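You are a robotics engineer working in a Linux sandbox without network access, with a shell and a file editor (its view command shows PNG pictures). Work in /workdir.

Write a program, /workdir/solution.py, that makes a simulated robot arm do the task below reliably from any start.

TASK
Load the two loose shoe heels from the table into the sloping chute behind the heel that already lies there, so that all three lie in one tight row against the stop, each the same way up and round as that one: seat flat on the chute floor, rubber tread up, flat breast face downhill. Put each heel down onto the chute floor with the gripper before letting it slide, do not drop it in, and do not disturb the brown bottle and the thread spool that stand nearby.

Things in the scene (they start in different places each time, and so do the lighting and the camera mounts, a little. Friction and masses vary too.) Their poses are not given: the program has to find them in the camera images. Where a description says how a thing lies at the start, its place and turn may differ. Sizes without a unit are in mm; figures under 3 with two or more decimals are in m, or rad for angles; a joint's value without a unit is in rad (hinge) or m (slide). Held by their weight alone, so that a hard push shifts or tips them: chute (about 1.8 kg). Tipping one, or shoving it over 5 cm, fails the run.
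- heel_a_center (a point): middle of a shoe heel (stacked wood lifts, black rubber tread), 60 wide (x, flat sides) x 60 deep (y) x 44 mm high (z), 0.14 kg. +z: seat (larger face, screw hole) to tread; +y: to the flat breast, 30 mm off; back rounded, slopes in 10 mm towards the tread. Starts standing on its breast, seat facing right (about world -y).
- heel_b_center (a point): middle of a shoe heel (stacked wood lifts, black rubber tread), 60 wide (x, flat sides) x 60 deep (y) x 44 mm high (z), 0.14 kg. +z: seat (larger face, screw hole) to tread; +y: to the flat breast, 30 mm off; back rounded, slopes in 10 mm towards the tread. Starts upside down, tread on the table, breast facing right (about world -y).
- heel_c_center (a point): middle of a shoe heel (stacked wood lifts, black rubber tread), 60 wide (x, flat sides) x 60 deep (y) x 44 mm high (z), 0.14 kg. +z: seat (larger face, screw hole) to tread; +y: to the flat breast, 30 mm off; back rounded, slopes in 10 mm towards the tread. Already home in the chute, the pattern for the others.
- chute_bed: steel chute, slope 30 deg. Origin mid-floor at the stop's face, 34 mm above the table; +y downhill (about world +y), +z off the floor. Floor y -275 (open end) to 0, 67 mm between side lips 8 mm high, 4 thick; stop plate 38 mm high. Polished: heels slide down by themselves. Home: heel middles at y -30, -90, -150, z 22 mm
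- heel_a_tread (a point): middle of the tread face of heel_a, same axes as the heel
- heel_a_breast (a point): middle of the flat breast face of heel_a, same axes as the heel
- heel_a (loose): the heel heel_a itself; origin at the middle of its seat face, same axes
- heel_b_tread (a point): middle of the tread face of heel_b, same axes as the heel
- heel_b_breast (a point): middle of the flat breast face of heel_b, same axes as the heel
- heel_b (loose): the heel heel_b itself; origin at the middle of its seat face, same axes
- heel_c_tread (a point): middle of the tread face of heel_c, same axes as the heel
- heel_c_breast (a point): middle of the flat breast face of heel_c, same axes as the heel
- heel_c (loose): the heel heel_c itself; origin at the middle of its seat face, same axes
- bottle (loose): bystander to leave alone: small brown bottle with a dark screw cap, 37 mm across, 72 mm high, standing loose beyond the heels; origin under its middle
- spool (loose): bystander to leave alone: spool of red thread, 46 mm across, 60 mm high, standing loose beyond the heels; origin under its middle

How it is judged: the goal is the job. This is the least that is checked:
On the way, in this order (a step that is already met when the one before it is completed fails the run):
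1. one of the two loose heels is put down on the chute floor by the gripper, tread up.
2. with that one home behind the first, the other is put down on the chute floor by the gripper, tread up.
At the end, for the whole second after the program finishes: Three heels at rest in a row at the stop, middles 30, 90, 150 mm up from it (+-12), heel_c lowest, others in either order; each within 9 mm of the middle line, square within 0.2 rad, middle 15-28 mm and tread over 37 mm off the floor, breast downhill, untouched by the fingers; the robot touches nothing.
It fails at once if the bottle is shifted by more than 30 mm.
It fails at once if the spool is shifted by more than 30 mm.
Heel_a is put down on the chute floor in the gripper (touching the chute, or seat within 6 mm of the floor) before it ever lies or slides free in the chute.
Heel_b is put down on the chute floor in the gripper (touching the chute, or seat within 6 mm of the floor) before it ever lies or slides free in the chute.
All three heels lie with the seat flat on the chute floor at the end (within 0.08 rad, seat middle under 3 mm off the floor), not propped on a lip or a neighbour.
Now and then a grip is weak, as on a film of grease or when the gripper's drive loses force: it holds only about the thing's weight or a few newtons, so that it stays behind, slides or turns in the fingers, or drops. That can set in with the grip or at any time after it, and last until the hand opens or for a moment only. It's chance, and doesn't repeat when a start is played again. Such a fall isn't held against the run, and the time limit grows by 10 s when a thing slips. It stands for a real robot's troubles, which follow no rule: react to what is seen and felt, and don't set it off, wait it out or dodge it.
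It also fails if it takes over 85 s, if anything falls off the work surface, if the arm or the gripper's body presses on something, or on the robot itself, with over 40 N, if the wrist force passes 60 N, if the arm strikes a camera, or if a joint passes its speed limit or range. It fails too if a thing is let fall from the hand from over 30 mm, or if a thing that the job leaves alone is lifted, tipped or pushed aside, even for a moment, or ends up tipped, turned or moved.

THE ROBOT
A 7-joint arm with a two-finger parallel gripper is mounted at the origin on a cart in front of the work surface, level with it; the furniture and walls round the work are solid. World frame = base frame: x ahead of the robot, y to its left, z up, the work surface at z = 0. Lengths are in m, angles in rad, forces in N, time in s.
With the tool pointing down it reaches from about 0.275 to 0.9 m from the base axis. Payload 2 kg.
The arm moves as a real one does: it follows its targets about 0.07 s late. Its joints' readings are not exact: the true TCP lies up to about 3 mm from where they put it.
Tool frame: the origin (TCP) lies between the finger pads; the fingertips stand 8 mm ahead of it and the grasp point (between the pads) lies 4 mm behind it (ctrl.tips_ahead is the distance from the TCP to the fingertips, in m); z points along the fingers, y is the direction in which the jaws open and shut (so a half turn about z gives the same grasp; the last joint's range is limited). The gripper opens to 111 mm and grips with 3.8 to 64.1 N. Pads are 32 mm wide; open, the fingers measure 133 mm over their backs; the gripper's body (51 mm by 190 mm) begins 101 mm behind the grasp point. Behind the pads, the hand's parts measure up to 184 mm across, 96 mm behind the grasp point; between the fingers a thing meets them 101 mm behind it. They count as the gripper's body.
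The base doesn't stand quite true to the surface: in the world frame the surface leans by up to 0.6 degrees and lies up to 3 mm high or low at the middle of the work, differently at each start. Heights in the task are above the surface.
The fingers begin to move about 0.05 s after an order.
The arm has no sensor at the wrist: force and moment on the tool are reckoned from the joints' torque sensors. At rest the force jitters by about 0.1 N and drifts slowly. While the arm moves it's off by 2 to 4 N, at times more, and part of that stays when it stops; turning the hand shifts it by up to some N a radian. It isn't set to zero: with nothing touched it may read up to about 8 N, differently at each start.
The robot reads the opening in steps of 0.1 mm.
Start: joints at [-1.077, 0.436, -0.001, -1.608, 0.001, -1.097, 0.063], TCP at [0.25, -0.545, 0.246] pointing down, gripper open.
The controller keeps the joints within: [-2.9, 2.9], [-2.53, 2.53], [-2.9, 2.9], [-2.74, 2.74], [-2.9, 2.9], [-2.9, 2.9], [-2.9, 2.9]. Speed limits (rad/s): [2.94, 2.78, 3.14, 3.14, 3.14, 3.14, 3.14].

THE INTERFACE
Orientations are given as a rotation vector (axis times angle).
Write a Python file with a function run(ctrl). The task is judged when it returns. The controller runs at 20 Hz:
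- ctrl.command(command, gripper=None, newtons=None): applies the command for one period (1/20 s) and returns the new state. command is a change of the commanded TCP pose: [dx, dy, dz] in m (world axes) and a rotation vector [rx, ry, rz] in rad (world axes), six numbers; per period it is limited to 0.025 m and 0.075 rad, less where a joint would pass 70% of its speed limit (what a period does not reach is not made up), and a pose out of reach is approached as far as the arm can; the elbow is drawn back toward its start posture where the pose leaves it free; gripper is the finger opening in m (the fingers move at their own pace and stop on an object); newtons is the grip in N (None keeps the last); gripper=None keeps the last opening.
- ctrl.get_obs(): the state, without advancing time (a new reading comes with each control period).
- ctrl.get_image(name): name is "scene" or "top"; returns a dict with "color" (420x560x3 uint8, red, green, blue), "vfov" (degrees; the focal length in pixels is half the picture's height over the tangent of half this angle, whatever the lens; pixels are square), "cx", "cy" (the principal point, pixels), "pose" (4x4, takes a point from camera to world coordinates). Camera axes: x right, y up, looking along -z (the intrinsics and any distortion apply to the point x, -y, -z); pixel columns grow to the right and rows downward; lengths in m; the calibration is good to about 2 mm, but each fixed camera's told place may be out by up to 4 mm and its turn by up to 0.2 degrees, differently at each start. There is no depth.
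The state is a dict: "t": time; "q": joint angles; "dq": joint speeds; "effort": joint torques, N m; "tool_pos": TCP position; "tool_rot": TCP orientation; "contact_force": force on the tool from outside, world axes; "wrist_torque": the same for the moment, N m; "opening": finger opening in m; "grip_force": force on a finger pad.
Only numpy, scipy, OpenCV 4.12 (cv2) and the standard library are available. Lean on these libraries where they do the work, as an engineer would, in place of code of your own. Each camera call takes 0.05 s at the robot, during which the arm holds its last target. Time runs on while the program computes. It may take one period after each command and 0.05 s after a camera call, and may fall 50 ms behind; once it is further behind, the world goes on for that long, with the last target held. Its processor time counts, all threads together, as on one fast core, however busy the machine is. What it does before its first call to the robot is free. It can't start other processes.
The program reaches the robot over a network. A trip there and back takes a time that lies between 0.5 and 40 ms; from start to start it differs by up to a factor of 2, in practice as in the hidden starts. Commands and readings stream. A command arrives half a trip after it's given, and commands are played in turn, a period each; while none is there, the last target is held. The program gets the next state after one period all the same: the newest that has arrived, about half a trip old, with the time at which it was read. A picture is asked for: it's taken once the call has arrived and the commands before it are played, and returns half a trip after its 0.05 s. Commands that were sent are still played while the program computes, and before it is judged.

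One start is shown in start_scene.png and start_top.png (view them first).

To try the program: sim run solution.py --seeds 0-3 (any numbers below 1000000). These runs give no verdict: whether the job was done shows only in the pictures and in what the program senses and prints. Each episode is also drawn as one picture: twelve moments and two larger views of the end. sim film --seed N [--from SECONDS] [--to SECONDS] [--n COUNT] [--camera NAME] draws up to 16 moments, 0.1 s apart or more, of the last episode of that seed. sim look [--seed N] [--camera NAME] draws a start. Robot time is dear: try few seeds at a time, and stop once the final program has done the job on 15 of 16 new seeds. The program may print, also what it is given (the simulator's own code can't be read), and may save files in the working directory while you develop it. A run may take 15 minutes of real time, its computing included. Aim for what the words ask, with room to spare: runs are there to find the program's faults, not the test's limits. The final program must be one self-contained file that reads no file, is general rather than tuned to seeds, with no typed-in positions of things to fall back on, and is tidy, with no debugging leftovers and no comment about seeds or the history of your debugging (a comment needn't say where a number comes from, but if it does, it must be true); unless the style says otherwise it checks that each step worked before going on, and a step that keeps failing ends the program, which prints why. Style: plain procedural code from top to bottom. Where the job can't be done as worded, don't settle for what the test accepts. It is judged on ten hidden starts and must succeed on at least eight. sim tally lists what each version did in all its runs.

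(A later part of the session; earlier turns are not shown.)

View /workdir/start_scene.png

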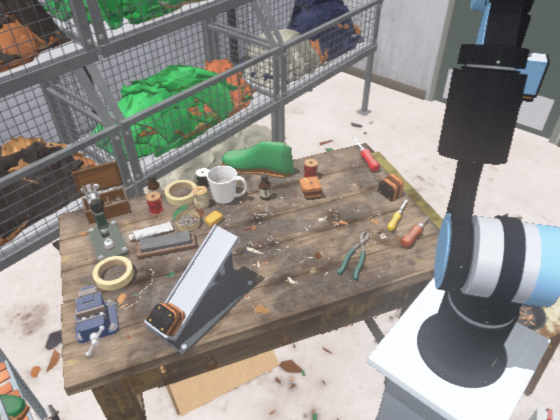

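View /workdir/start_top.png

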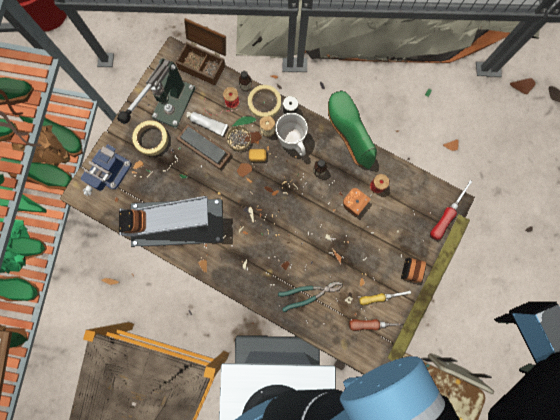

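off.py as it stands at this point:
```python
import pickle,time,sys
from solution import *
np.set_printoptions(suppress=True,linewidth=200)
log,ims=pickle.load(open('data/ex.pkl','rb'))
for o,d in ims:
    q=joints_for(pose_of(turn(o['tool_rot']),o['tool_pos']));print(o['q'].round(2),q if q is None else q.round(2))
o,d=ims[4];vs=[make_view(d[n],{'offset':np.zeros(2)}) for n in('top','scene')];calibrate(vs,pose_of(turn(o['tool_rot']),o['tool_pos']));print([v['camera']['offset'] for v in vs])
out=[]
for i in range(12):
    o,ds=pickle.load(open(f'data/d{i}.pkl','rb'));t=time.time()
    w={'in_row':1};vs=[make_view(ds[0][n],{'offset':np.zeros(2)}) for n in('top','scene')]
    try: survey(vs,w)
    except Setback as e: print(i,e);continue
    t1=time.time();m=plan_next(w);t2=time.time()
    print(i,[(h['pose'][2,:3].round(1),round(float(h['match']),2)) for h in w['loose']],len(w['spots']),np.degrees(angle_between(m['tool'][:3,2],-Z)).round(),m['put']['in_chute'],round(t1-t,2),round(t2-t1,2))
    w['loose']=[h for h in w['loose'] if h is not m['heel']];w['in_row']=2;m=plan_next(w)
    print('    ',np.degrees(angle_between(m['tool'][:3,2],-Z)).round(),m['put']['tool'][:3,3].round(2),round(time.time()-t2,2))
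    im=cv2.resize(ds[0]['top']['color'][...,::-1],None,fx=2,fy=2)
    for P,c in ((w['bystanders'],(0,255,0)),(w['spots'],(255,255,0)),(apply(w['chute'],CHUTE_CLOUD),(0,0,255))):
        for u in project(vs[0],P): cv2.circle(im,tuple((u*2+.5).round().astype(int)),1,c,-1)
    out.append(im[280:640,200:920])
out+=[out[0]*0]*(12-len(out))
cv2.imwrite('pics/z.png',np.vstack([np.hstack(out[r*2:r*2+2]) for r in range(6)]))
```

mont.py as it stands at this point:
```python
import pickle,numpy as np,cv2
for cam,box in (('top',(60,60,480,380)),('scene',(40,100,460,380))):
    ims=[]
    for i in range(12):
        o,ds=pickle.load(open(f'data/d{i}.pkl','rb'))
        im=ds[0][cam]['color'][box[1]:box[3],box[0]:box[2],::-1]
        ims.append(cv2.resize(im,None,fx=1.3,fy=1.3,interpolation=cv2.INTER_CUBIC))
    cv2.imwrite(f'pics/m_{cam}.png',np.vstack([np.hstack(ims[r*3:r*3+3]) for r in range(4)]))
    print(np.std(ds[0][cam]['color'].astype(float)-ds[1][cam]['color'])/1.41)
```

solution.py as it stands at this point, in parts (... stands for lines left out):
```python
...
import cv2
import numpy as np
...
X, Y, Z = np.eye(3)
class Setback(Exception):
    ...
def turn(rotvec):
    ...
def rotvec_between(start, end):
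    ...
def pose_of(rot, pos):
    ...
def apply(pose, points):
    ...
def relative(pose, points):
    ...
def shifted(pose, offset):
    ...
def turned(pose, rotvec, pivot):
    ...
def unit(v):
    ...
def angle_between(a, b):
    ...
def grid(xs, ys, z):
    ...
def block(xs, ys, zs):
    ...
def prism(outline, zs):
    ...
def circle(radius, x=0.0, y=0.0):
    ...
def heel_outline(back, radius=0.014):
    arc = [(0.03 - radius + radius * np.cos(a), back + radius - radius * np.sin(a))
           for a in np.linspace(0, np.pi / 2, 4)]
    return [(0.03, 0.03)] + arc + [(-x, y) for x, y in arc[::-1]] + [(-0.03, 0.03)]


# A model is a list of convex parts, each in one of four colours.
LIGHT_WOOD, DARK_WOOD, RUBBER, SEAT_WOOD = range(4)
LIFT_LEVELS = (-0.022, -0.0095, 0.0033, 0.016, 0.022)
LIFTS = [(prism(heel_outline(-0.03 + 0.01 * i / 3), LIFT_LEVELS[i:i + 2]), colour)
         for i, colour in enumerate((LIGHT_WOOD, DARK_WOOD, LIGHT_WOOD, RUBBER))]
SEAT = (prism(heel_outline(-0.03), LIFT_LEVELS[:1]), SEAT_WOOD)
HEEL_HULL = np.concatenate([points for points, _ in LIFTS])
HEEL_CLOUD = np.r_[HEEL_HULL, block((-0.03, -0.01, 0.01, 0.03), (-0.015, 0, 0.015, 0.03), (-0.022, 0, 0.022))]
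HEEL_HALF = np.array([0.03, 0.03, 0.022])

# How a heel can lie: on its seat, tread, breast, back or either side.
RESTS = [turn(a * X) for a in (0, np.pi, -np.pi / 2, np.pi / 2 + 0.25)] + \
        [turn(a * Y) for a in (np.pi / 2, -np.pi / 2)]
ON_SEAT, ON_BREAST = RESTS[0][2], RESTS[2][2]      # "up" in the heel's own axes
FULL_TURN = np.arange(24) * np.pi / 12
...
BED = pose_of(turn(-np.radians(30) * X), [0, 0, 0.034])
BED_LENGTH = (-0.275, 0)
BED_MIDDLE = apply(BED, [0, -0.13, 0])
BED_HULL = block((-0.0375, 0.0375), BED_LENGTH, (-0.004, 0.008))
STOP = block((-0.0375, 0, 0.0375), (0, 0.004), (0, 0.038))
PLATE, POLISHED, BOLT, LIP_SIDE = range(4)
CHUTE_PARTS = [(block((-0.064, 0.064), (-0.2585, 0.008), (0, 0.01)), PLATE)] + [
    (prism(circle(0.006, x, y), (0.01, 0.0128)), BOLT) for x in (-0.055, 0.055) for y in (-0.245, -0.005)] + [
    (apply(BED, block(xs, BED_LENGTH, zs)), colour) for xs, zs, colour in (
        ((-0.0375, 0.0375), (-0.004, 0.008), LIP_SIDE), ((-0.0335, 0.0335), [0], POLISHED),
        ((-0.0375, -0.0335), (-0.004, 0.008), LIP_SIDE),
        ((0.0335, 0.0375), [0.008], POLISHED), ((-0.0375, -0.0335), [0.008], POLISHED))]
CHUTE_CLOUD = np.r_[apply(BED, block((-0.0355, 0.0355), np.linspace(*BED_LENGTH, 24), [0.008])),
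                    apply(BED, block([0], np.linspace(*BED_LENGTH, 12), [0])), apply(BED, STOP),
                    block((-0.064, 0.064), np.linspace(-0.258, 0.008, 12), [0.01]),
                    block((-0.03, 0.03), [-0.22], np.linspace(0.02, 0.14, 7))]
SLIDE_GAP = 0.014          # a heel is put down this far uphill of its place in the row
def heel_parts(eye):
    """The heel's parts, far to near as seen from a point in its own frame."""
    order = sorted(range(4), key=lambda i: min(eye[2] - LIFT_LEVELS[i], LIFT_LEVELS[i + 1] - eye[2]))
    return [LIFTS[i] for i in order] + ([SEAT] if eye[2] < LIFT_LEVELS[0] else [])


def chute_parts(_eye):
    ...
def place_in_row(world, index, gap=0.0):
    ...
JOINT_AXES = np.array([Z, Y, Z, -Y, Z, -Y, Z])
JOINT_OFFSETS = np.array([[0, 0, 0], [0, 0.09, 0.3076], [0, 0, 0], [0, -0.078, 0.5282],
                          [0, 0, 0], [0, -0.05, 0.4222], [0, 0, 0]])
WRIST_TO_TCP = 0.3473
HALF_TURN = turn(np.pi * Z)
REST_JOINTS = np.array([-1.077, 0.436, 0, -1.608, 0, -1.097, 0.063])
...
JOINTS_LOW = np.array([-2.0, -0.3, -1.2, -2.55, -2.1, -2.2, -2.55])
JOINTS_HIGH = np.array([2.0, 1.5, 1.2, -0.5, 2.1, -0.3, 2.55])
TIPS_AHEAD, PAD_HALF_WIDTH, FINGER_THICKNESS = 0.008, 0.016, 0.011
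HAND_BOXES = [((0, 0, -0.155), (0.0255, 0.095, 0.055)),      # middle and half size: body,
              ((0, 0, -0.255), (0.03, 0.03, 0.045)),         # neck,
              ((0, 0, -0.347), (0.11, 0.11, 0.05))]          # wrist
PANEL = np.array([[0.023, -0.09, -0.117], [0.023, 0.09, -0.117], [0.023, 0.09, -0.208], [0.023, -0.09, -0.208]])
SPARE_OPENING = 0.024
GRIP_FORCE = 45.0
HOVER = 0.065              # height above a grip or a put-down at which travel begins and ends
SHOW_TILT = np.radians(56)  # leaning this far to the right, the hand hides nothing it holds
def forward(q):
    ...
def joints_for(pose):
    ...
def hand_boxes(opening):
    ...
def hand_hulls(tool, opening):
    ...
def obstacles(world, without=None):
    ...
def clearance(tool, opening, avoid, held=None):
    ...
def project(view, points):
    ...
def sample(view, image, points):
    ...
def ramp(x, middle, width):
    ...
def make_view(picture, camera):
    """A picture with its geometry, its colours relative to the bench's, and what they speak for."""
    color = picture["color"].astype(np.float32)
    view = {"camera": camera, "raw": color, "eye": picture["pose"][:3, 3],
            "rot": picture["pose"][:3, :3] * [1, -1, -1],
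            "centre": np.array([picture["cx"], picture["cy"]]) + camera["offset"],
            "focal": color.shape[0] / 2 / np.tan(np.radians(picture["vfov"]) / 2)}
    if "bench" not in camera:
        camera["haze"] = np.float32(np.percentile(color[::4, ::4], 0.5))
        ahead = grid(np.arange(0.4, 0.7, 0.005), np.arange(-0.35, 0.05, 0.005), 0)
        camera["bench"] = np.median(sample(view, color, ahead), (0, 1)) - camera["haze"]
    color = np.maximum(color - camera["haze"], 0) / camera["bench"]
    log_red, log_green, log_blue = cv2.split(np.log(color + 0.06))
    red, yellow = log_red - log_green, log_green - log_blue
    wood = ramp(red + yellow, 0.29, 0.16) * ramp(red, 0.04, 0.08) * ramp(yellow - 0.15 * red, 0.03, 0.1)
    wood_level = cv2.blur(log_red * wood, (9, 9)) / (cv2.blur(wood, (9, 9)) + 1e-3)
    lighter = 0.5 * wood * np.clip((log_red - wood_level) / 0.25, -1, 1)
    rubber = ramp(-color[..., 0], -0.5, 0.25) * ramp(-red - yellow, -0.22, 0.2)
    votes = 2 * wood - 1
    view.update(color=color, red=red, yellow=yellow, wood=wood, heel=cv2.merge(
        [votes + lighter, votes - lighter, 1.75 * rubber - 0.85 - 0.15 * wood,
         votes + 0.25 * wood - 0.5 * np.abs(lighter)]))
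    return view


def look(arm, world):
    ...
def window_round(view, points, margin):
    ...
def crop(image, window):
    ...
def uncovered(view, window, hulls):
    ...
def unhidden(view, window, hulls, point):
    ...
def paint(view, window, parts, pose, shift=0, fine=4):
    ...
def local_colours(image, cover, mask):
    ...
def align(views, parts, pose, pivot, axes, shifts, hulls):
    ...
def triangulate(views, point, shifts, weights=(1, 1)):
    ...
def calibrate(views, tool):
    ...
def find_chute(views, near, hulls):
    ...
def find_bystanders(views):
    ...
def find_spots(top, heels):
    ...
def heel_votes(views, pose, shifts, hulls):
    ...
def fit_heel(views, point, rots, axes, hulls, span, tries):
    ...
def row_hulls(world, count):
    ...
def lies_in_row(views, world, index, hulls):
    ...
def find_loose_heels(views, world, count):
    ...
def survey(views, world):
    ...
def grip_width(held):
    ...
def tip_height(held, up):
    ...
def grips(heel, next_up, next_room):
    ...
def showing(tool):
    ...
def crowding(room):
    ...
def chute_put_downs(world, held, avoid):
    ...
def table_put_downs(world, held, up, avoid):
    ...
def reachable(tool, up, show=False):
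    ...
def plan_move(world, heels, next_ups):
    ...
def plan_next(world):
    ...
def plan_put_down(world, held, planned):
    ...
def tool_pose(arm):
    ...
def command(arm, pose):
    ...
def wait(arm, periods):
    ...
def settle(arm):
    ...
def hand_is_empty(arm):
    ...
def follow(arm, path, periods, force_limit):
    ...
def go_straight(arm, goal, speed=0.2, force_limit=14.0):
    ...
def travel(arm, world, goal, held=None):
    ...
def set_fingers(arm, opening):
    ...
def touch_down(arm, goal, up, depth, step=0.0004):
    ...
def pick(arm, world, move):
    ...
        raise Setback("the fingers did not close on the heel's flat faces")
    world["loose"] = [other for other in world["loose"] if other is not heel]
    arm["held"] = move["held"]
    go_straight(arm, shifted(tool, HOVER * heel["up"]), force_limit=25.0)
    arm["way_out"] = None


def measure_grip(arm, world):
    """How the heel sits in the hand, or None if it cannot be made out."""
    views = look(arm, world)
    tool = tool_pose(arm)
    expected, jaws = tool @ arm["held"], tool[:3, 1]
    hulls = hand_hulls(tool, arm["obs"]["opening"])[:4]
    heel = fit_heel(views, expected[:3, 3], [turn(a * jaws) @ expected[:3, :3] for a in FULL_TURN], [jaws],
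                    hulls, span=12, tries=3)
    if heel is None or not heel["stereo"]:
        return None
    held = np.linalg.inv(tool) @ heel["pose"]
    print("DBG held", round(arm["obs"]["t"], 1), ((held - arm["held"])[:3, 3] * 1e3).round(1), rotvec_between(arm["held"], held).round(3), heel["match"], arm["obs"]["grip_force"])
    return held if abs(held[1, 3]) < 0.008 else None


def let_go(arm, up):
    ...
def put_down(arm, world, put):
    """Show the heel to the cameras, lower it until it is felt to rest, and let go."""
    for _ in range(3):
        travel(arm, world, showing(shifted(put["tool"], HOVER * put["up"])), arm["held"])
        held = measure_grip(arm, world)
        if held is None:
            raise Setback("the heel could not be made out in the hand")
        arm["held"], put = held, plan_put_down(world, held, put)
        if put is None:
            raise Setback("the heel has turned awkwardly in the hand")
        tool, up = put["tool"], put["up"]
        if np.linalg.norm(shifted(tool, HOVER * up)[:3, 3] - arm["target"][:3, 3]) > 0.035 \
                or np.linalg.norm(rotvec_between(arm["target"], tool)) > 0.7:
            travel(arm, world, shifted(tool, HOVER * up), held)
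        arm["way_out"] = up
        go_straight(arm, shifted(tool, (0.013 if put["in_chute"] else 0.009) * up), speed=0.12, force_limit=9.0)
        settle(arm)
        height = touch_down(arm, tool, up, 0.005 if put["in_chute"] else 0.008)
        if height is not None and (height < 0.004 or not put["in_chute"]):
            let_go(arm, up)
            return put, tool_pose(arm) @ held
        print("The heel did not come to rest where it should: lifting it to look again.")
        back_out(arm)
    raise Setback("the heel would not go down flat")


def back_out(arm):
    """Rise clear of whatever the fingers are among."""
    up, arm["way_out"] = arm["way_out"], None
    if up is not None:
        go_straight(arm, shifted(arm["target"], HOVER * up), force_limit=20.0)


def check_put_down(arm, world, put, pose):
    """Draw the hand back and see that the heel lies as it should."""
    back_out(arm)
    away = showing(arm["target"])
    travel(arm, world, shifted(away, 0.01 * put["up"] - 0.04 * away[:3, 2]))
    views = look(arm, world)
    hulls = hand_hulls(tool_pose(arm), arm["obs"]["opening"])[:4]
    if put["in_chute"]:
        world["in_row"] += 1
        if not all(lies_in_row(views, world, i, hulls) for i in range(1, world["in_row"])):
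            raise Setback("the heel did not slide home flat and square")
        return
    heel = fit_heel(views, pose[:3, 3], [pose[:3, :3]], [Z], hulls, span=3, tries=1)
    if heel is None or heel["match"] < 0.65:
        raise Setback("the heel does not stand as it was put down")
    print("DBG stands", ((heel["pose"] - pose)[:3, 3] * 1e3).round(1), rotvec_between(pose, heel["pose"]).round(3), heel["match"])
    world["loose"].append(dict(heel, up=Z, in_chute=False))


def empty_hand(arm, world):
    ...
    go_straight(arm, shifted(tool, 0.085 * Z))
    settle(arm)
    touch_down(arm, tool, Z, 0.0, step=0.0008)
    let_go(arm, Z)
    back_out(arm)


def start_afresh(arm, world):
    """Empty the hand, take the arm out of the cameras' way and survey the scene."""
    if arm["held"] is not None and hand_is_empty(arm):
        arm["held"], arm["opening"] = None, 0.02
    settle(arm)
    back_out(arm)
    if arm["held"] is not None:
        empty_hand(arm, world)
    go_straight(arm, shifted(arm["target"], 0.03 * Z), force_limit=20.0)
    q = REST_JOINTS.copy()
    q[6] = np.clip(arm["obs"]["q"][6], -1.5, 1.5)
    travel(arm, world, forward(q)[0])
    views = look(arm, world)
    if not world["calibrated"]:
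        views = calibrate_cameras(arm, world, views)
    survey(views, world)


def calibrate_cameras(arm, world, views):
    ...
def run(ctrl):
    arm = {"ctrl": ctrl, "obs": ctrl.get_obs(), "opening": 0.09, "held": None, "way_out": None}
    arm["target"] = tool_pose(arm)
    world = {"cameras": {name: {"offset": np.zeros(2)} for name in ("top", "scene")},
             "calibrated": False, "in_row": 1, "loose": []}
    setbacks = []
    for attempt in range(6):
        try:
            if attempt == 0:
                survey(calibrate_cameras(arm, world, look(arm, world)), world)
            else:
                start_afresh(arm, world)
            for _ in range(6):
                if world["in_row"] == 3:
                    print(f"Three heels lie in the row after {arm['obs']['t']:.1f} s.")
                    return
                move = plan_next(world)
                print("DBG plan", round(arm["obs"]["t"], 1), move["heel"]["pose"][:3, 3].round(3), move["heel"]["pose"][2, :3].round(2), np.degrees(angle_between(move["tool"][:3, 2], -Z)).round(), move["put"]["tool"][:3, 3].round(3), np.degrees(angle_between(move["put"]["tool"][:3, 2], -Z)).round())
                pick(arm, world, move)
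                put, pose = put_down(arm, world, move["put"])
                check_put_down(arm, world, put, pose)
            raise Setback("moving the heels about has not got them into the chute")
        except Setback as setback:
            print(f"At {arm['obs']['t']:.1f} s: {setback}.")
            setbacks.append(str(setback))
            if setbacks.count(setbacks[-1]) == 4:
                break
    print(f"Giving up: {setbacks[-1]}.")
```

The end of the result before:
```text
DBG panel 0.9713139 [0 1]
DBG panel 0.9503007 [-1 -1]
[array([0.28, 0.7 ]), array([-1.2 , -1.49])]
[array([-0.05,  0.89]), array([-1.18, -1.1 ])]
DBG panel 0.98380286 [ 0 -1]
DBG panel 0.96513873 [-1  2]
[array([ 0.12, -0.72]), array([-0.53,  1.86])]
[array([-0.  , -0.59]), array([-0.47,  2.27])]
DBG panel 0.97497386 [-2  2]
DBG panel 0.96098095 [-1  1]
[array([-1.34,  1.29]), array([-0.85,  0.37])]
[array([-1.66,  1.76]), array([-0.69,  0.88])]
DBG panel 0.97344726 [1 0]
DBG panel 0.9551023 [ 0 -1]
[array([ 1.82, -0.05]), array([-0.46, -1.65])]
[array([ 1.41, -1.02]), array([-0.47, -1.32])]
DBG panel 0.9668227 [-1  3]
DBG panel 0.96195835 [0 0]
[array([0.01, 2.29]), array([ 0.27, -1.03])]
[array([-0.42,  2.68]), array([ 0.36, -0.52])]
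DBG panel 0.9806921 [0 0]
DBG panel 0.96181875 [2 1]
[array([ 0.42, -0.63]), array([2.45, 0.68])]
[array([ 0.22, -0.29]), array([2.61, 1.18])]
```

```bash
cd /workdir; rm rec/*; cat solution.py hook.txt > dev.py; sim run dev.py --seeds 2-5 | grep -v -e 'DBG travel' -e bottle -e spool
```

```text
seed 2: ran (52.47 s, 2.92 s of it while the program computed)
  peaks (forces smoothed over 0.04 s; joint_speed as a share of its limit): {'wrist_N': 4.43, 'joint_speed': 0.69}
  printed:
    DBG panel 0.98517364 [ 0 -1]
    DBG panel 0.9676331 [-1  2]
    DBG calib [array([ 0.29, -0.8 ]), array([-0.63,  1.76])]
    DBG row 0 [-0.1 -0.4  1.9] [-0.016 -0.018  0.009] 0.6088717 True
    DBG plan 2.6 [ 0.537 -0.107  0.028] [ 0. -1.  0.] 24.0 [0.572 0.219 0.113] 36.0
    DBG grip 7.7 0.05978 44.99907953169895 [-0.4 -0.7 -0.8]
    DBG held 10.5 [-2.1 -1.8  1.7] [-0.    -0.045 -0.   ] 0.64268315 44.998014954908285
    DBG touch 13.5 2.1 [-0.4  0.2 -0.1] [-0.  -0.1 -0.   0.2 -0.   0.1  0.6  3.3] 4.8
    DBG row 1 [2.1 0.  1. ] [-0.022 -0.032 -0.018] 0.62751263 True
    DBG plan 16.0 [ 0.456 -0.3    0.017] [ 0.  0. -1.] 32.0 [ 0.45  -0.276  0.027] 58.0
    DBG grip 21.1 0.059902 44.89310446078889 [ 0.3 -0.4  1. ]
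    DBG held 24.3 [3.5 1.7 0.6] [-0.     0.002 -0.   ] 0.7596008 44.89052714430727
    DBG touch 27.2 -1.1 [-0.1  0.2  0. ] [-0.3 -0.2  0.2  0.4  0.4  0.3  0.2  2.8] 2.9
    DBG stands [-0.2  0.6  0.8] [ 0.    -0.    -0.008] 0.8581362
    DBG plan 29.1 [ 0.45  -0.27   0.025] [ 0. -1.  0.] 16.0 [0.563 0.168 0.142] 44.0
    DBG grip 32.4 0.05978 44.892124123871326 [-0.8 -1.6 -0.4]
    DBG held 35.6 [4.5 1.4 1. ] [0.    0.039 0.   ] 0.6054321 44.88925762125291
    DBG touch 38.6 1.0 [ 0. -0.  0.] [ 0.  -0.2 -0.  -0.1  0.  -0.1  1.5  2.5] 3.0
    DBG row 1 [ 2.  -0.3  1. ] [-0.021 -0.027 -0.006] 0.55553156 True
    DBG row 2 [1.1 4.7 0.2] [-0.107  0.311  3.026] 0.59810877 True
    At 40.6 s: the heel did not slide home flat and square.
    DBG row 0 [1.2 0.6 0.6] [ 0.123 -0.047  0.036] 0.5407408 True
    At 44.3 s: the first heel was not seen at the stop.
    DBG row 0 [1.4 0.8 0.3] [ 0.117 -0.056  0.043] 0.545006 True
    At 46.5 s: the first heel was not seen at the stop.
    DBG row 0 [ 2.   1.6 -0.6] [ 0.146 -0.059  0.055] 0.5416175 True
    At 48.7 s: the first heel was not seen at the stop.
    DBG row 0 [1.5 0.8 0.4] [ 0.121 -0.054  0.045] 0.55670905 True
    At 50.7 s: the first heel was not seen at the stop.
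    Giving up: the first heel was not seen at the stop.
    REC rec/r414028.pkl
seed 3: ran (44.58 s, 3.11 s of it while the program computed)
  peaks (forces smoothed over 0.04 s; joint_speed as a share of its limit): {'wrist_N': 5.57, 'joint_speed': 0.59}
  printed:
    DBG panel 0.97786874 [1 0]
    DBG panel 0.96226746 [ 0 -1]
    DBG calib [array([ 1.96, -0.09]), array([-0.31, -1.63])]
    DBG row 0 [-0.4 -0.9  2.9] [ 0.004 -0.041  0.001] 0.64910907 True
    DBG plan 3.4 [ 0.536 -0.333  0.025] [ 0. -1.  0.] 24.0 [0.574 0.288 0.11 ] 36.0
    DBG grip 8.8 0.05978 44.93720714002848 [-0.7 -0.7 -0.9]
    DBG held 12.3 [-1.1 -3.6  1.8] [-0.   -0.01 -0.  ] 0.5628687 44.936643813271075
    DBG touch 15.9 2.3 [ 0.2 -0.1  0.1] [ 0.2 -0.1 -0.3 -0.3 -0.4  0.1  2.   3.8] 6.9
    DBG row 1 [1.  0.5 0.3] [-0.022 -0.045 -0.047] 0.62557256 True
    DBG plan 18.4 [ 0.491 -0.031  0.017] [ 0.  0. -1.] 32.0 [ 0.45  -0.276  0.026] 58.0
    DBG grip 24.0 0.05978 44.98824769165367 [-0.3 -0.4 -0.1]
    DBG held 27.0 [2.1 0.  1.5] [ 0.    -0.026  0.   ] 0.7499264 44.9879525823053
    DBG touch 30.0 -1.0 [-0.1  0.1  0. ] [-0.1 -0.2 -0.1  0.   0.2  0.2  1.7  4.4] 5.1
    DBG stands [-2.7  1.8  1.5] [ 0.    -0.     0.001] 0.83332545
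    DBG plan 31.9 [ 0.448 -0.269  0.025] [ 0. -1. -0.] 16.0 [0.575 0.236 0.139] 44.0
    DBG grip 35.2 0.05978 44.927185527049005 [-0.8 -1.6 -0.4]
    DBG held 38.2 [4.4 3.  3.4] [-0.     0.023 -0.   ] 0.5959497 44.92677585454658
    DBG touch 41.0 2.0 [ 0.1 -0.1  0. ] [-0.1  0.  -0.2  0.1  0.   0.   0.2  3.2] 2.5
    DBG row 1 [ 1.2 -0.1  0.5] [-0.032 -0.053 -0.023] 0.5781425 True
    DBG row 2 [-1.3 -0.   1.6] [ 0.002  0.004 -0.018] 0.61834455 True
    Three heels lie in the row after 43.0 s.
    REC rec/r417352.pkl
seed 4: ran (68.76 s, 4.57 s of it while the program computed)
  peaks (forces smoothed over 0.04 s; joint_speed as a share of its limit): {'wrist_N': 16.52, 'joint_speed': 0.67}
  printed:
    DBG panel 0.9743001 [0 3]
    DBG panel 0.96444577 [0 0]
    DBG calib [array([0.08, 2.25]), array([ 0.06, -1.02])]
    DBG row 0 [ 0.7  1.1 -0.7] [-0.022  0.008  0.009] 0.66625255 True
    DBG plan 2.6 [ 0.563 -0.086  0.029] [ 0. -1.  0.] 24.0 [0.603 0.277 0.111] 36.0
    DBG grip 8.7 0.059902 44.99444901608513 [-0.3 -0.8 -0.8]
    At 11.7 s: the heel could not be made out in the hand.
    DBG touch 19.3 26.2 [-0.  -0.1  0. ] [-0.  -0.3  0.1  0.1  0.2  0.  -0.1 11.1] 16.9
    DBG row 0 [ 0.3  1.9 -1.2] [-0.021  0.005  0.004] 0.64788824 True
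    DBG plan 23.1 [ 0.448 -0.104  0.032] [ 0. -1.  0.] 24.0 [0.603 0.277 0.111] 36.0
    DBG grip 27.6 0.059902 44.998876708194985 [-0.3 -2.3  0.3]
    At 30.7 s: the heel could not be made out in the hand.
    DBG touch 38.0 27.8 [-0.  0.  0.] [ 0.1 -0.  -0.   0.1  0.1 -0.2 -0.4 12.2] 14.0
    DBG row 0 [ 0.5  1.7 -1. ] [-0.021  0.005  0.01 ] 0.66043586 True
    DBG plan 41.9 [ 0.447 -0.106  0.032] [ 0. -1.  0.] 24.0 [0.603 0.277 0.111] 36.0
    DBG grip 46.0 0.059902 45.00097109485354 [-0.3 -2.6  0.5]
    At 49.2 s: the heel could not be made out in the hand.
    DBG touch 56.4 27.9 [-0.  0.  0.] [ 0.1  0.4  0.2 -0.2 -0.1  0.1  0.3 19.6] 17.0
    DBG row 0 [ 0.4  2.  -1.2] [-0.023  0.004  0.001] 0.64439905 True
    DBG plan 60.2 [ 0.448 -0.106  0.032] [ 0. -1.  0.] 24.0 [0.603 0.277 0.111] 36.0
    DBG grip 64.1 0.059902 45.00185901355486 [-0.3 -2.6  0.5]
    At 67.3 s: the heel could not be made out in the hand.
    Giving up: the heel could not be made out in the hand.
    REC rec/r418525.pkl
seed 5: ran (44.76 s, 2.53 s of it while the program computed)
  peaks (forces smoothed over 0.04 s; joint_speed as a share of its limit): {'wrist_N': 4.93, 'joint_speed': 0.66}
  printed:
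    DBG panel 0.9798011 [0 1]
    DBG panel 0.95363027 [-1 -1]
    DBG calib [array([0.37, 0.75]), array([-1.12, -1.38])]
    DBG row 0 [ 0.7 -1.5  2.5] [ 0.013 -0.019  0.011] 0.6742094 True
    DBG plan 2.6 [ 0.522 -0.218  0.027] [ 0. -1.  0.] 24.0 [0.572 0.255 0.111] 36.0
    DBG grip 8.1 0.059902 44.82445286364964 [-0.5 -0.6 -0.9]
    DBG held 11.3 [-3.8 -1.2  2.3] [ 0.    -0.046 -0.   ] 0.66108525 44.81480609827486
    DBG touch 14.5 2.1 [-0.1  0.2 -0.1] [ 0.   0.3 -0.   0.1 -0.   0.3  1.5  2.9] 5.8
    DBG row 1 [ 2.8  0.3 -1. ] [-0.02  -0.034 -0.05 ] 0.68907696 True
    DBG plan 16.9 [ 0.529 -0.322  0.015] [ 0.  0. -1.] 32.0 [ 0.49  -0.156  0.026] 58.0
    DBG grip 22.2 0.059902 44.91860882844776 [-0.3 -0.2 -0.3]
    DBG held 25.1 [2.9 0.6 0. ] [-0.    -0.012 -0.   ] 0.8828264 44.91320563625777
    DBG touch 27.8 0.7 [ 0.4 -0.3  0. ] [-0.1  0.   0.1 -0.   0.2  0.   0.2  2.5] 2.7
    DBG stands [-2.9  1.7  1.2] [ 0.   -0.   -0.01] 0.91824347
    DBG plan 29.7 [ 0.487 -0.149  0.026] [-0. -1.  0.] 24.0 [0.567 0.203 0.141] 36.0
    DBG grip 34.2 0.05978 44.888476001797244 [-0.3 -0.1 -0.7]
    DBG held 37.2 [-4.2 -1.   1. ] [ 0.    -0.005  0.   ] 0.67423385 44.88327312050387
    DBG touch 40.5 1.2 [-0.   0.1 -0. ] [-0.   0.  -0.1  0.   0.2  0.1  0.2  3.5] 5.1
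    DBG row 1 [ 2.  -0.7  0.2] [-0.039 -0.021 -0.037] 0.64135325 True
    DBG row 2 [ 1.   0.1 -0.5] [ 0.012 -0.013 -0.023] 0.66741496 True
    Three heels lie in the row after 42.9 s.
    REC rec/r395900.pkl
seed 2 drawn, picture: /workdir/pics/film_27_2.png
seed 3 drawn, picture: /workdir/pics/film_27_3.png
seed 4 drawn, picture: /workdir/pics/film_27_4.png
seed 5 drawn, picture: /workdir/pics/film_27_5.png
4 run
```

```bash
cd /workdir; cat > rv.py <<'E'
import glob,pickle,sys
import solution as S
from solution import *
np.set_printoptions(suppress=True,linewidth=200,precision=3)
last=[]
_al=S.align
def al(views,parts,pose,pivot,axes,shifts,hulls):
    p,s=_al(views,parts,pose,pivot,axes,shifts,hulls)
    if parts is heel_parts:
        v=heel_votes(views,p,s,hulls);last.append((v[0].sum(),views,p,s,hulls,v))
    return p,s
S.align=al
def pic(L):
    _,views,p,s,hulls,vt=L;r=[]
    for v,sh in zip(views,s):
        w=(project(v,p[:3,3])+sh).round().astype(int)-28,np.array([56,56])
        im=cv2.resize(np.clip(crop(v['raw'],w)[...,::-1]*1.2,0,255).astype(np.uint8),None,fx=5,fy=5,interpolation=cv2.INTER_CUBIC);o=im.copy()
        c=cv2.resize(paint(v,w,heel_parts,p,sh),None,fx=5,fy=5);m=cv2.resize(unhidden(v,w,hulls,p[:3,3]),None,fx=5,fy=5,interpolation=0)
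        o[m==0]=o[m==0]//2+np.array([60,0,0],np.uint8)
        for k in range(4): cv2.drawContours(o,cv2.findContours((c[...,k]>.5).astype(np.uint8),1,1)[0],-1,(0,255,0),1)
        e=crop(v['heel'],w);e=cv2.resize(np.clip(e[...,[2,1,0]]*127+127,0,255).astype(np.uint8),None,fx=5,fy=5,interpolation=0)
        r+=[im,o,e]
    print('   ',(vt[0]/vt[1]).round(2),(vt[1]/vt[2]).round(2),s.ravel().round(1))
    return np.hstack(r)
def replay(f,kinds):
    for k,(n,pics,arm,w) in enumerate(pickle.load(open(f,'rb'))):
        if n not in kinds: continue
        vs=[make_view(p,c) for p,c in zip(pics,w['cameras'].values())];S.look=lambda a,b:vs
        yield k,n,vs,arm,w
if __name__=='__main__':
    out=[]
    for a in sys.argv[1:]:
        f,ks=a.split(':');ks=[int(k) for k in ks.split(',')]
        for k,n,vs,arm,w in replay(f'rec/r{f}.pkl',('measure_grip','check_put_down','start_afresh')):
            if k not in ks: continue
            print(f,k,n);last.clear()
            if n=='measure_grip': measure_grip(arm,w)
            elif n=='check_put_down':
                w['in_row']+=1;lies_in_row(vs,w,w['in_row']-1,hand_hulls(tool_pose(arm),arm['obs']['opening'])[:4])
            else: lies_in_row(vs,w,0,[])
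            if last: out.append(pic(max(last,key=lambda l:l[0])))
    cv2.imwrite('pics/z.png',np.vstack(out))
E
python3 rv.py 414028:2,6,7,8 418525:2 417352:2,6
```

View /workdir/pics/z.png

```text
414028 2 measure_grip
DBG held 10.5 [-2.1 -1.8  1.7] [-0.    -0.045 -0.   ] 0.64268315 44.998014954908285
    [0.67 0.62] [0.75 0.64] [-0.3  0.5  1.   1.4]
414028 6 measure_grip
DBG held 35.6 [4.5 1.4 1. ] [0.    0.039 0.   ] 0.6054321 44.88925762125291
    [0.68 0.52] [0.73 0.62] [0.6 0.6 1.5 1.4]
414028 7 check_put_down
DBG row 2 [1.1 4.7 0.2] [-0.107  0.311  3.026] 0.59810877 True
    [0.74 0.52] [0.76 1.  ] [-1.2 -0.4 -1.7  1.1]
414028 8 start_afresh
DBG row 0 [1.4 1.  0.4] [ 0.117 -0.064  0.049] 0.54449534 True
    [0.47 0.58] [0.56 0.92] [-0.1 -0.4 -0.9 -0.2]
418525 2 measure_grip
    [0.77 0.37] [0.71 0.61] [1.3 0.1 1.8 1.4]
417352 2 measure_grip
DBG held 12.3 [-1.1 -3.6  1.8] [-0.   -0.01 -0.  ] 0.5628687 44.936643813271075
    [0.68 0.47] [0.67 0.7 ] [-0.3  1.3  1.1  1.6]
417352 6 measure_grip
DBG held 38.2 [4.4 3.  3.4] [-0.     0.023 -0.   ] 0.5959497 44.92677585454658
    [0.73 0.48] [0.67 0.7 ] [0.2 1.4 1.2 2.4]
```

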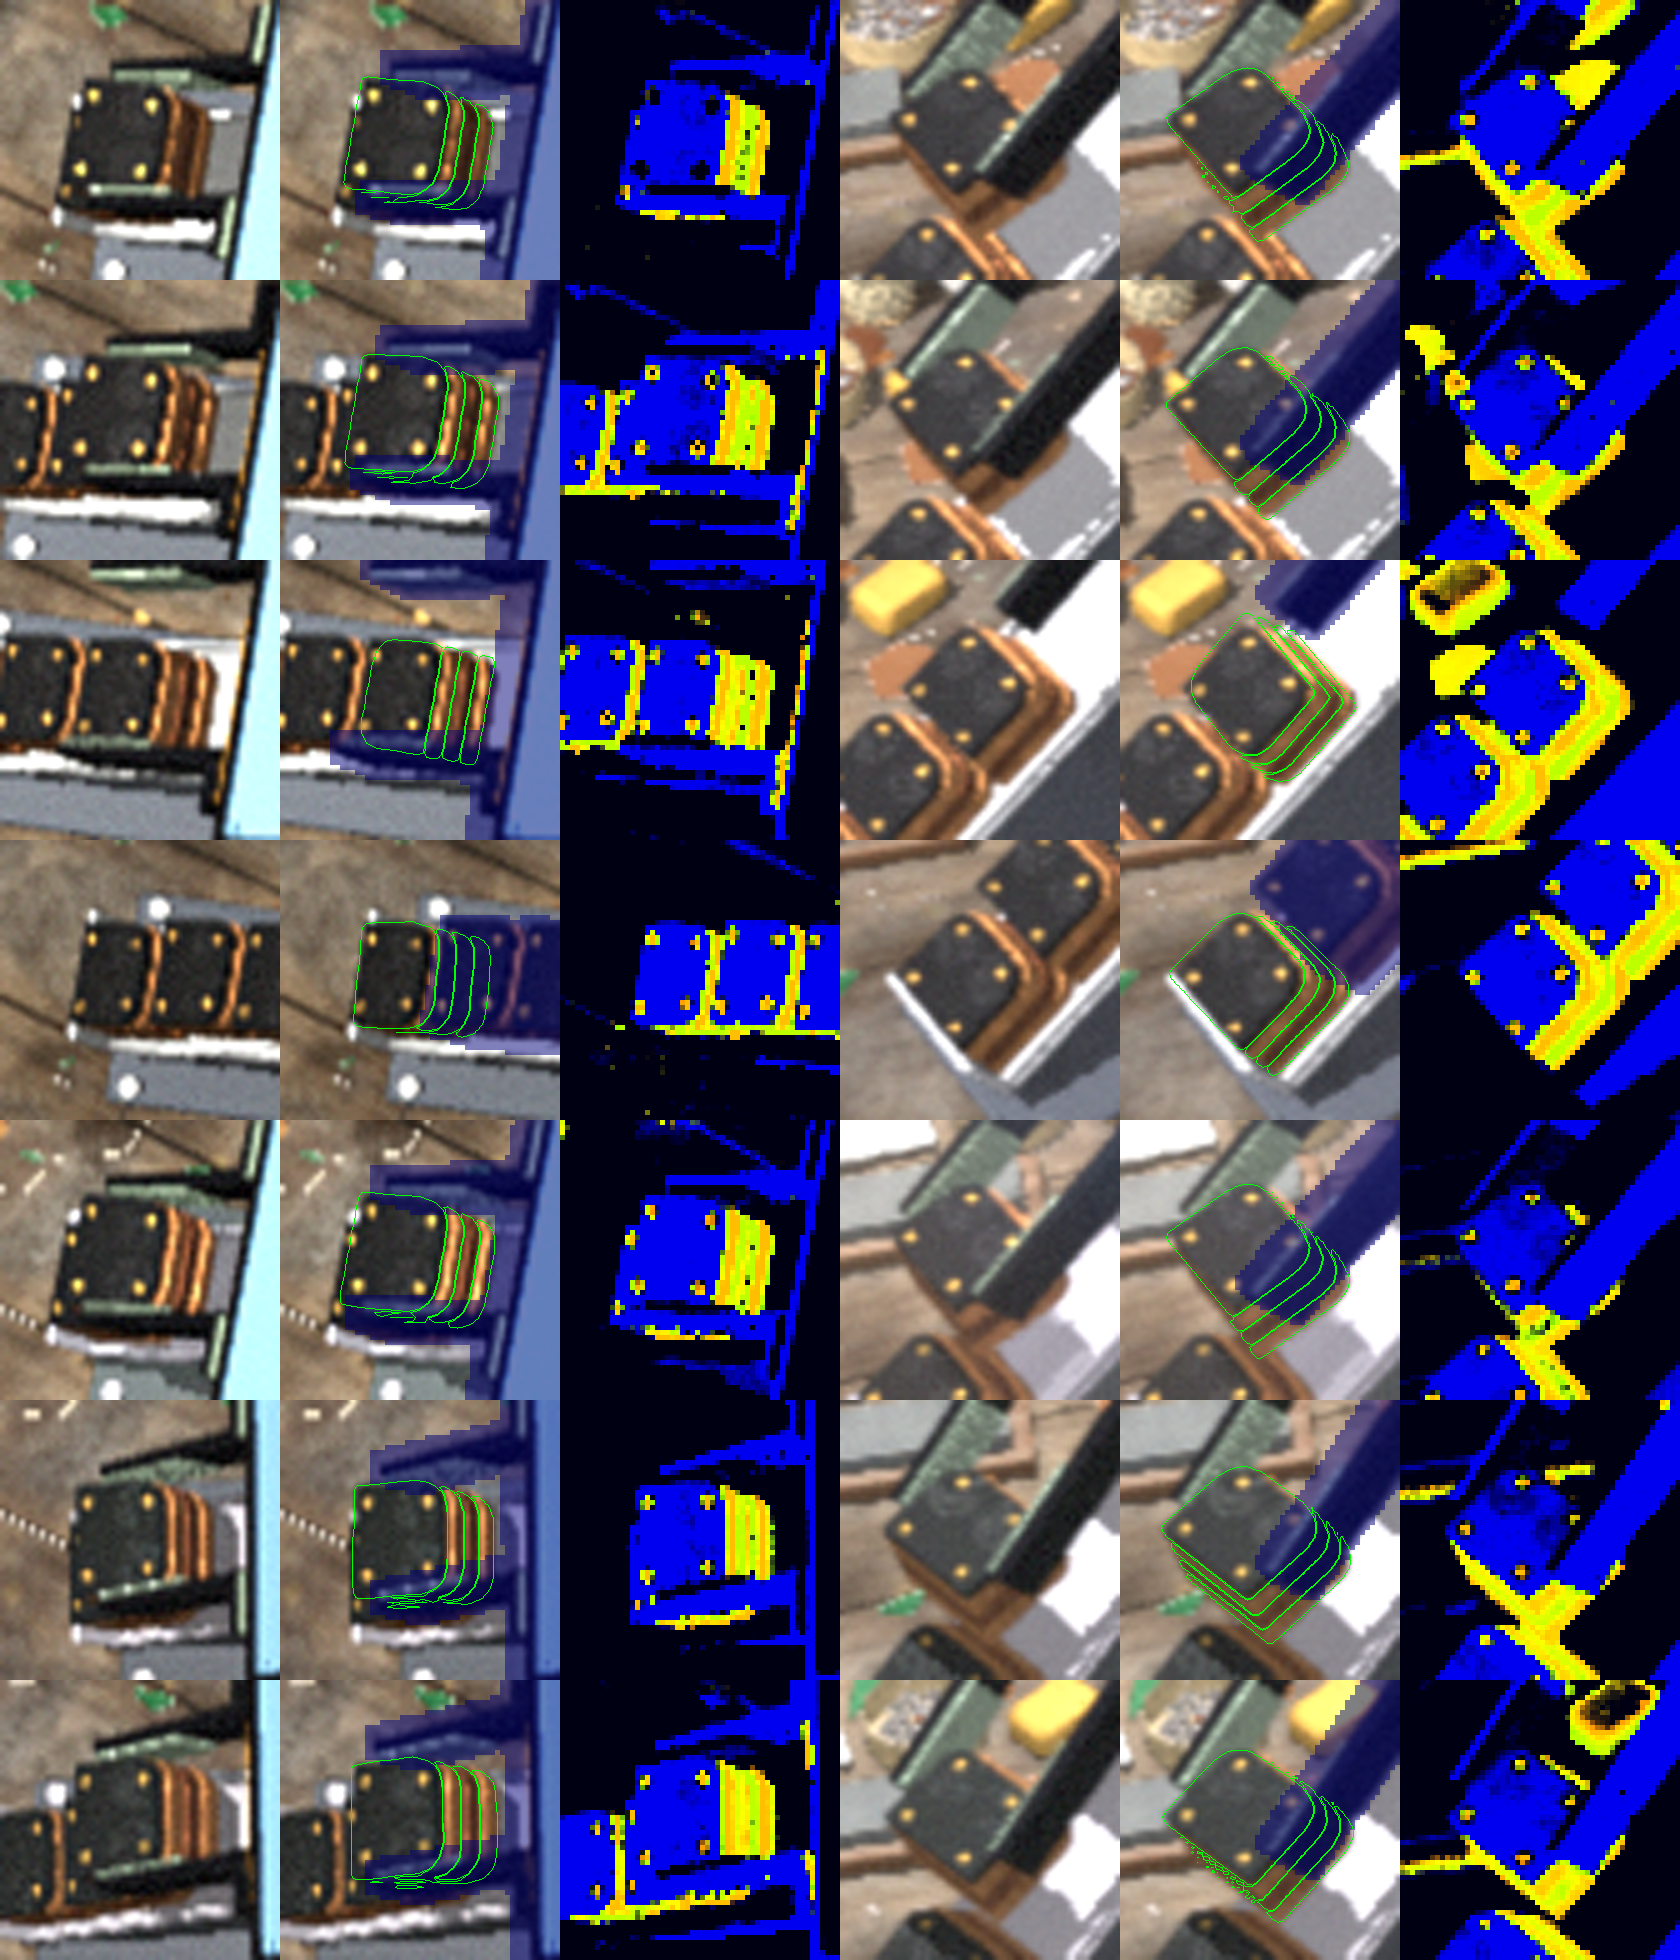

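```bash
cd /workdir; python3 - <<'E'
s=open('solution.py').read()
s=s.replace("LIGHT_WOOD, DARK_WOOD, RUBBER, SEAT_WOOD = range(4)","LIGHT_WOOD, DARK_WOOD, RUBBER, BRIGHT = range(4)")
s=s.replace('''SEAT = (prism(heel_outline(-0.03), LIFT_LEVELS[:1]), SEAT_WOOD)
''','''SEAT = [(prism(heel_outline(-0.03), LIFT_LEVELS[:1]), BRIGHT)]
NAILS = [(prism(circle(0.003, x, y), LIFT_LEVELS[-1:]), BRIGHT) for x in (-0.019, 0.019) for y in (-0.009, 0.022)]
''')
s=s.replace('''+ ([SEAT] if eye[2] < LIFT_LEVELS[0] else [])''','''+ (SEAT if eye[2] < 0 else NAILS)''')
s=s.replace("ramp(-color[..., 0], -0.5, 0.25)","ramp(-color[..., 0], -0.57, 0.25)")
open('solution.py','w').write(s)
E
cat > g.py <<'E'
import glob,pickle
import solution as S
from solution import *
np.set_printoptions(suppress=True,linewidth=200,precision=2)
items=[]
for i in range(12):
    o,ds=pickle.load(open(f'data/d{i}.pkl','rb'));vs=[make_view(ds[0][n],{'offset':np.zeros(2)}) for n in('top','scene')]
    w={'chute':find_chute(vs,None,[])};P=place_in_row(w,0);items.append([vs,P,np.zeros((2,2)),row_hulls(w,0)])
def make(g): S.NAILS=[(prism(circle(g[0],s*x,y),[g[5]]),3) for s in(-1,1) for x,y in (g[1:3],g[3:5])]
g=np.array([.003,.019,-.009,.019,.022,.022]);make(g)
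for it in range(10):
    H=np.eye(6);b=np.zeros(6)
    for I in items:
        vs,P,sh,hl=I;_,sh=align(vs,heel_parts,P,P[:3,3],np.zeros((0,3)),sh,hl);I[2]=sh
        for v,s in zip(vs,sh):
            w=window_round(v,apply(P,HEEL_HULL),7);im=crop(v['color'],w);m=unhidden(v,w,hl,P[:3,3]);c=paint(v,w,heel_parts,P,s);C,B=local_colours(im,c,m)
            mix=lambda c:(c[:,:,None]@C)[:,:,0]*m[...,None]
            r=(im-B)*m[...,None]-mix(c);J=[]
            for e in np.eye(6)*.001:
                make(g+e);a=paint(v,w,heel_parts,P,s);make(g-e);J.append(mix((a-paint(v,w,heel_parts,P,s))/2).ravel())
            make(g);J=np.array(J);H+=J@J.T;b+=J@r.ravel()
    g=g+.001*np.clip(np.linalg.solve(H,b),-1,1);make(g);print(g*1e3)
print(np.array([I[2].ravel() for I in items]))
E
python3 g.py
```

```text
[  3.83  18.   -10.    20.    23.    21.8 ]
[  3.71  17.89 -11.    19.96  23.04  21.84]
[  3.57  17.93 -11.24  19.95  22.96  21.89]
[  3.52  17.93 -11.28  19.96  22.89  21.94]
[  3.52  17.93 -11.3   19.95  22.88  21.94]
[  3.51  17.93 -11.31  19.96  22.87  21.97]
[  3.51  17.93 -11.31  19.95  22.87  21.96]
[  3.52  17.93 -11.32  19.95  22.86  21.96]
[  3.51  17.93 -11.3   19.95  22.86  21.96]
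[  3.51  17.93 -11.34  19.95  22.84  21.97]
[[-1.31 -1.06  1.02  0.22]
 [ 0.15  0.42  0.19 -0.78]
 [-0.74 -0.22  0.09  0.01]
 [ 0.05  0.58 -1.09 -0.47]
 [ 0.27  0.28 -0.7   0.04]
 [ 0.25  0.36  0.31  0.79]
 [-0.05  0.51 -1.34 -0.15]
 [-1.1  -0.19  0.3  -0.05]
 [ 0.14  0.4   0.27  0.7 ]
 [-0.73 -1.    0.56  0.21]
 [-0.38  0.04 -0.36  0.08]
 [ 0.15  0.25 -0.49 -0.14]]
```

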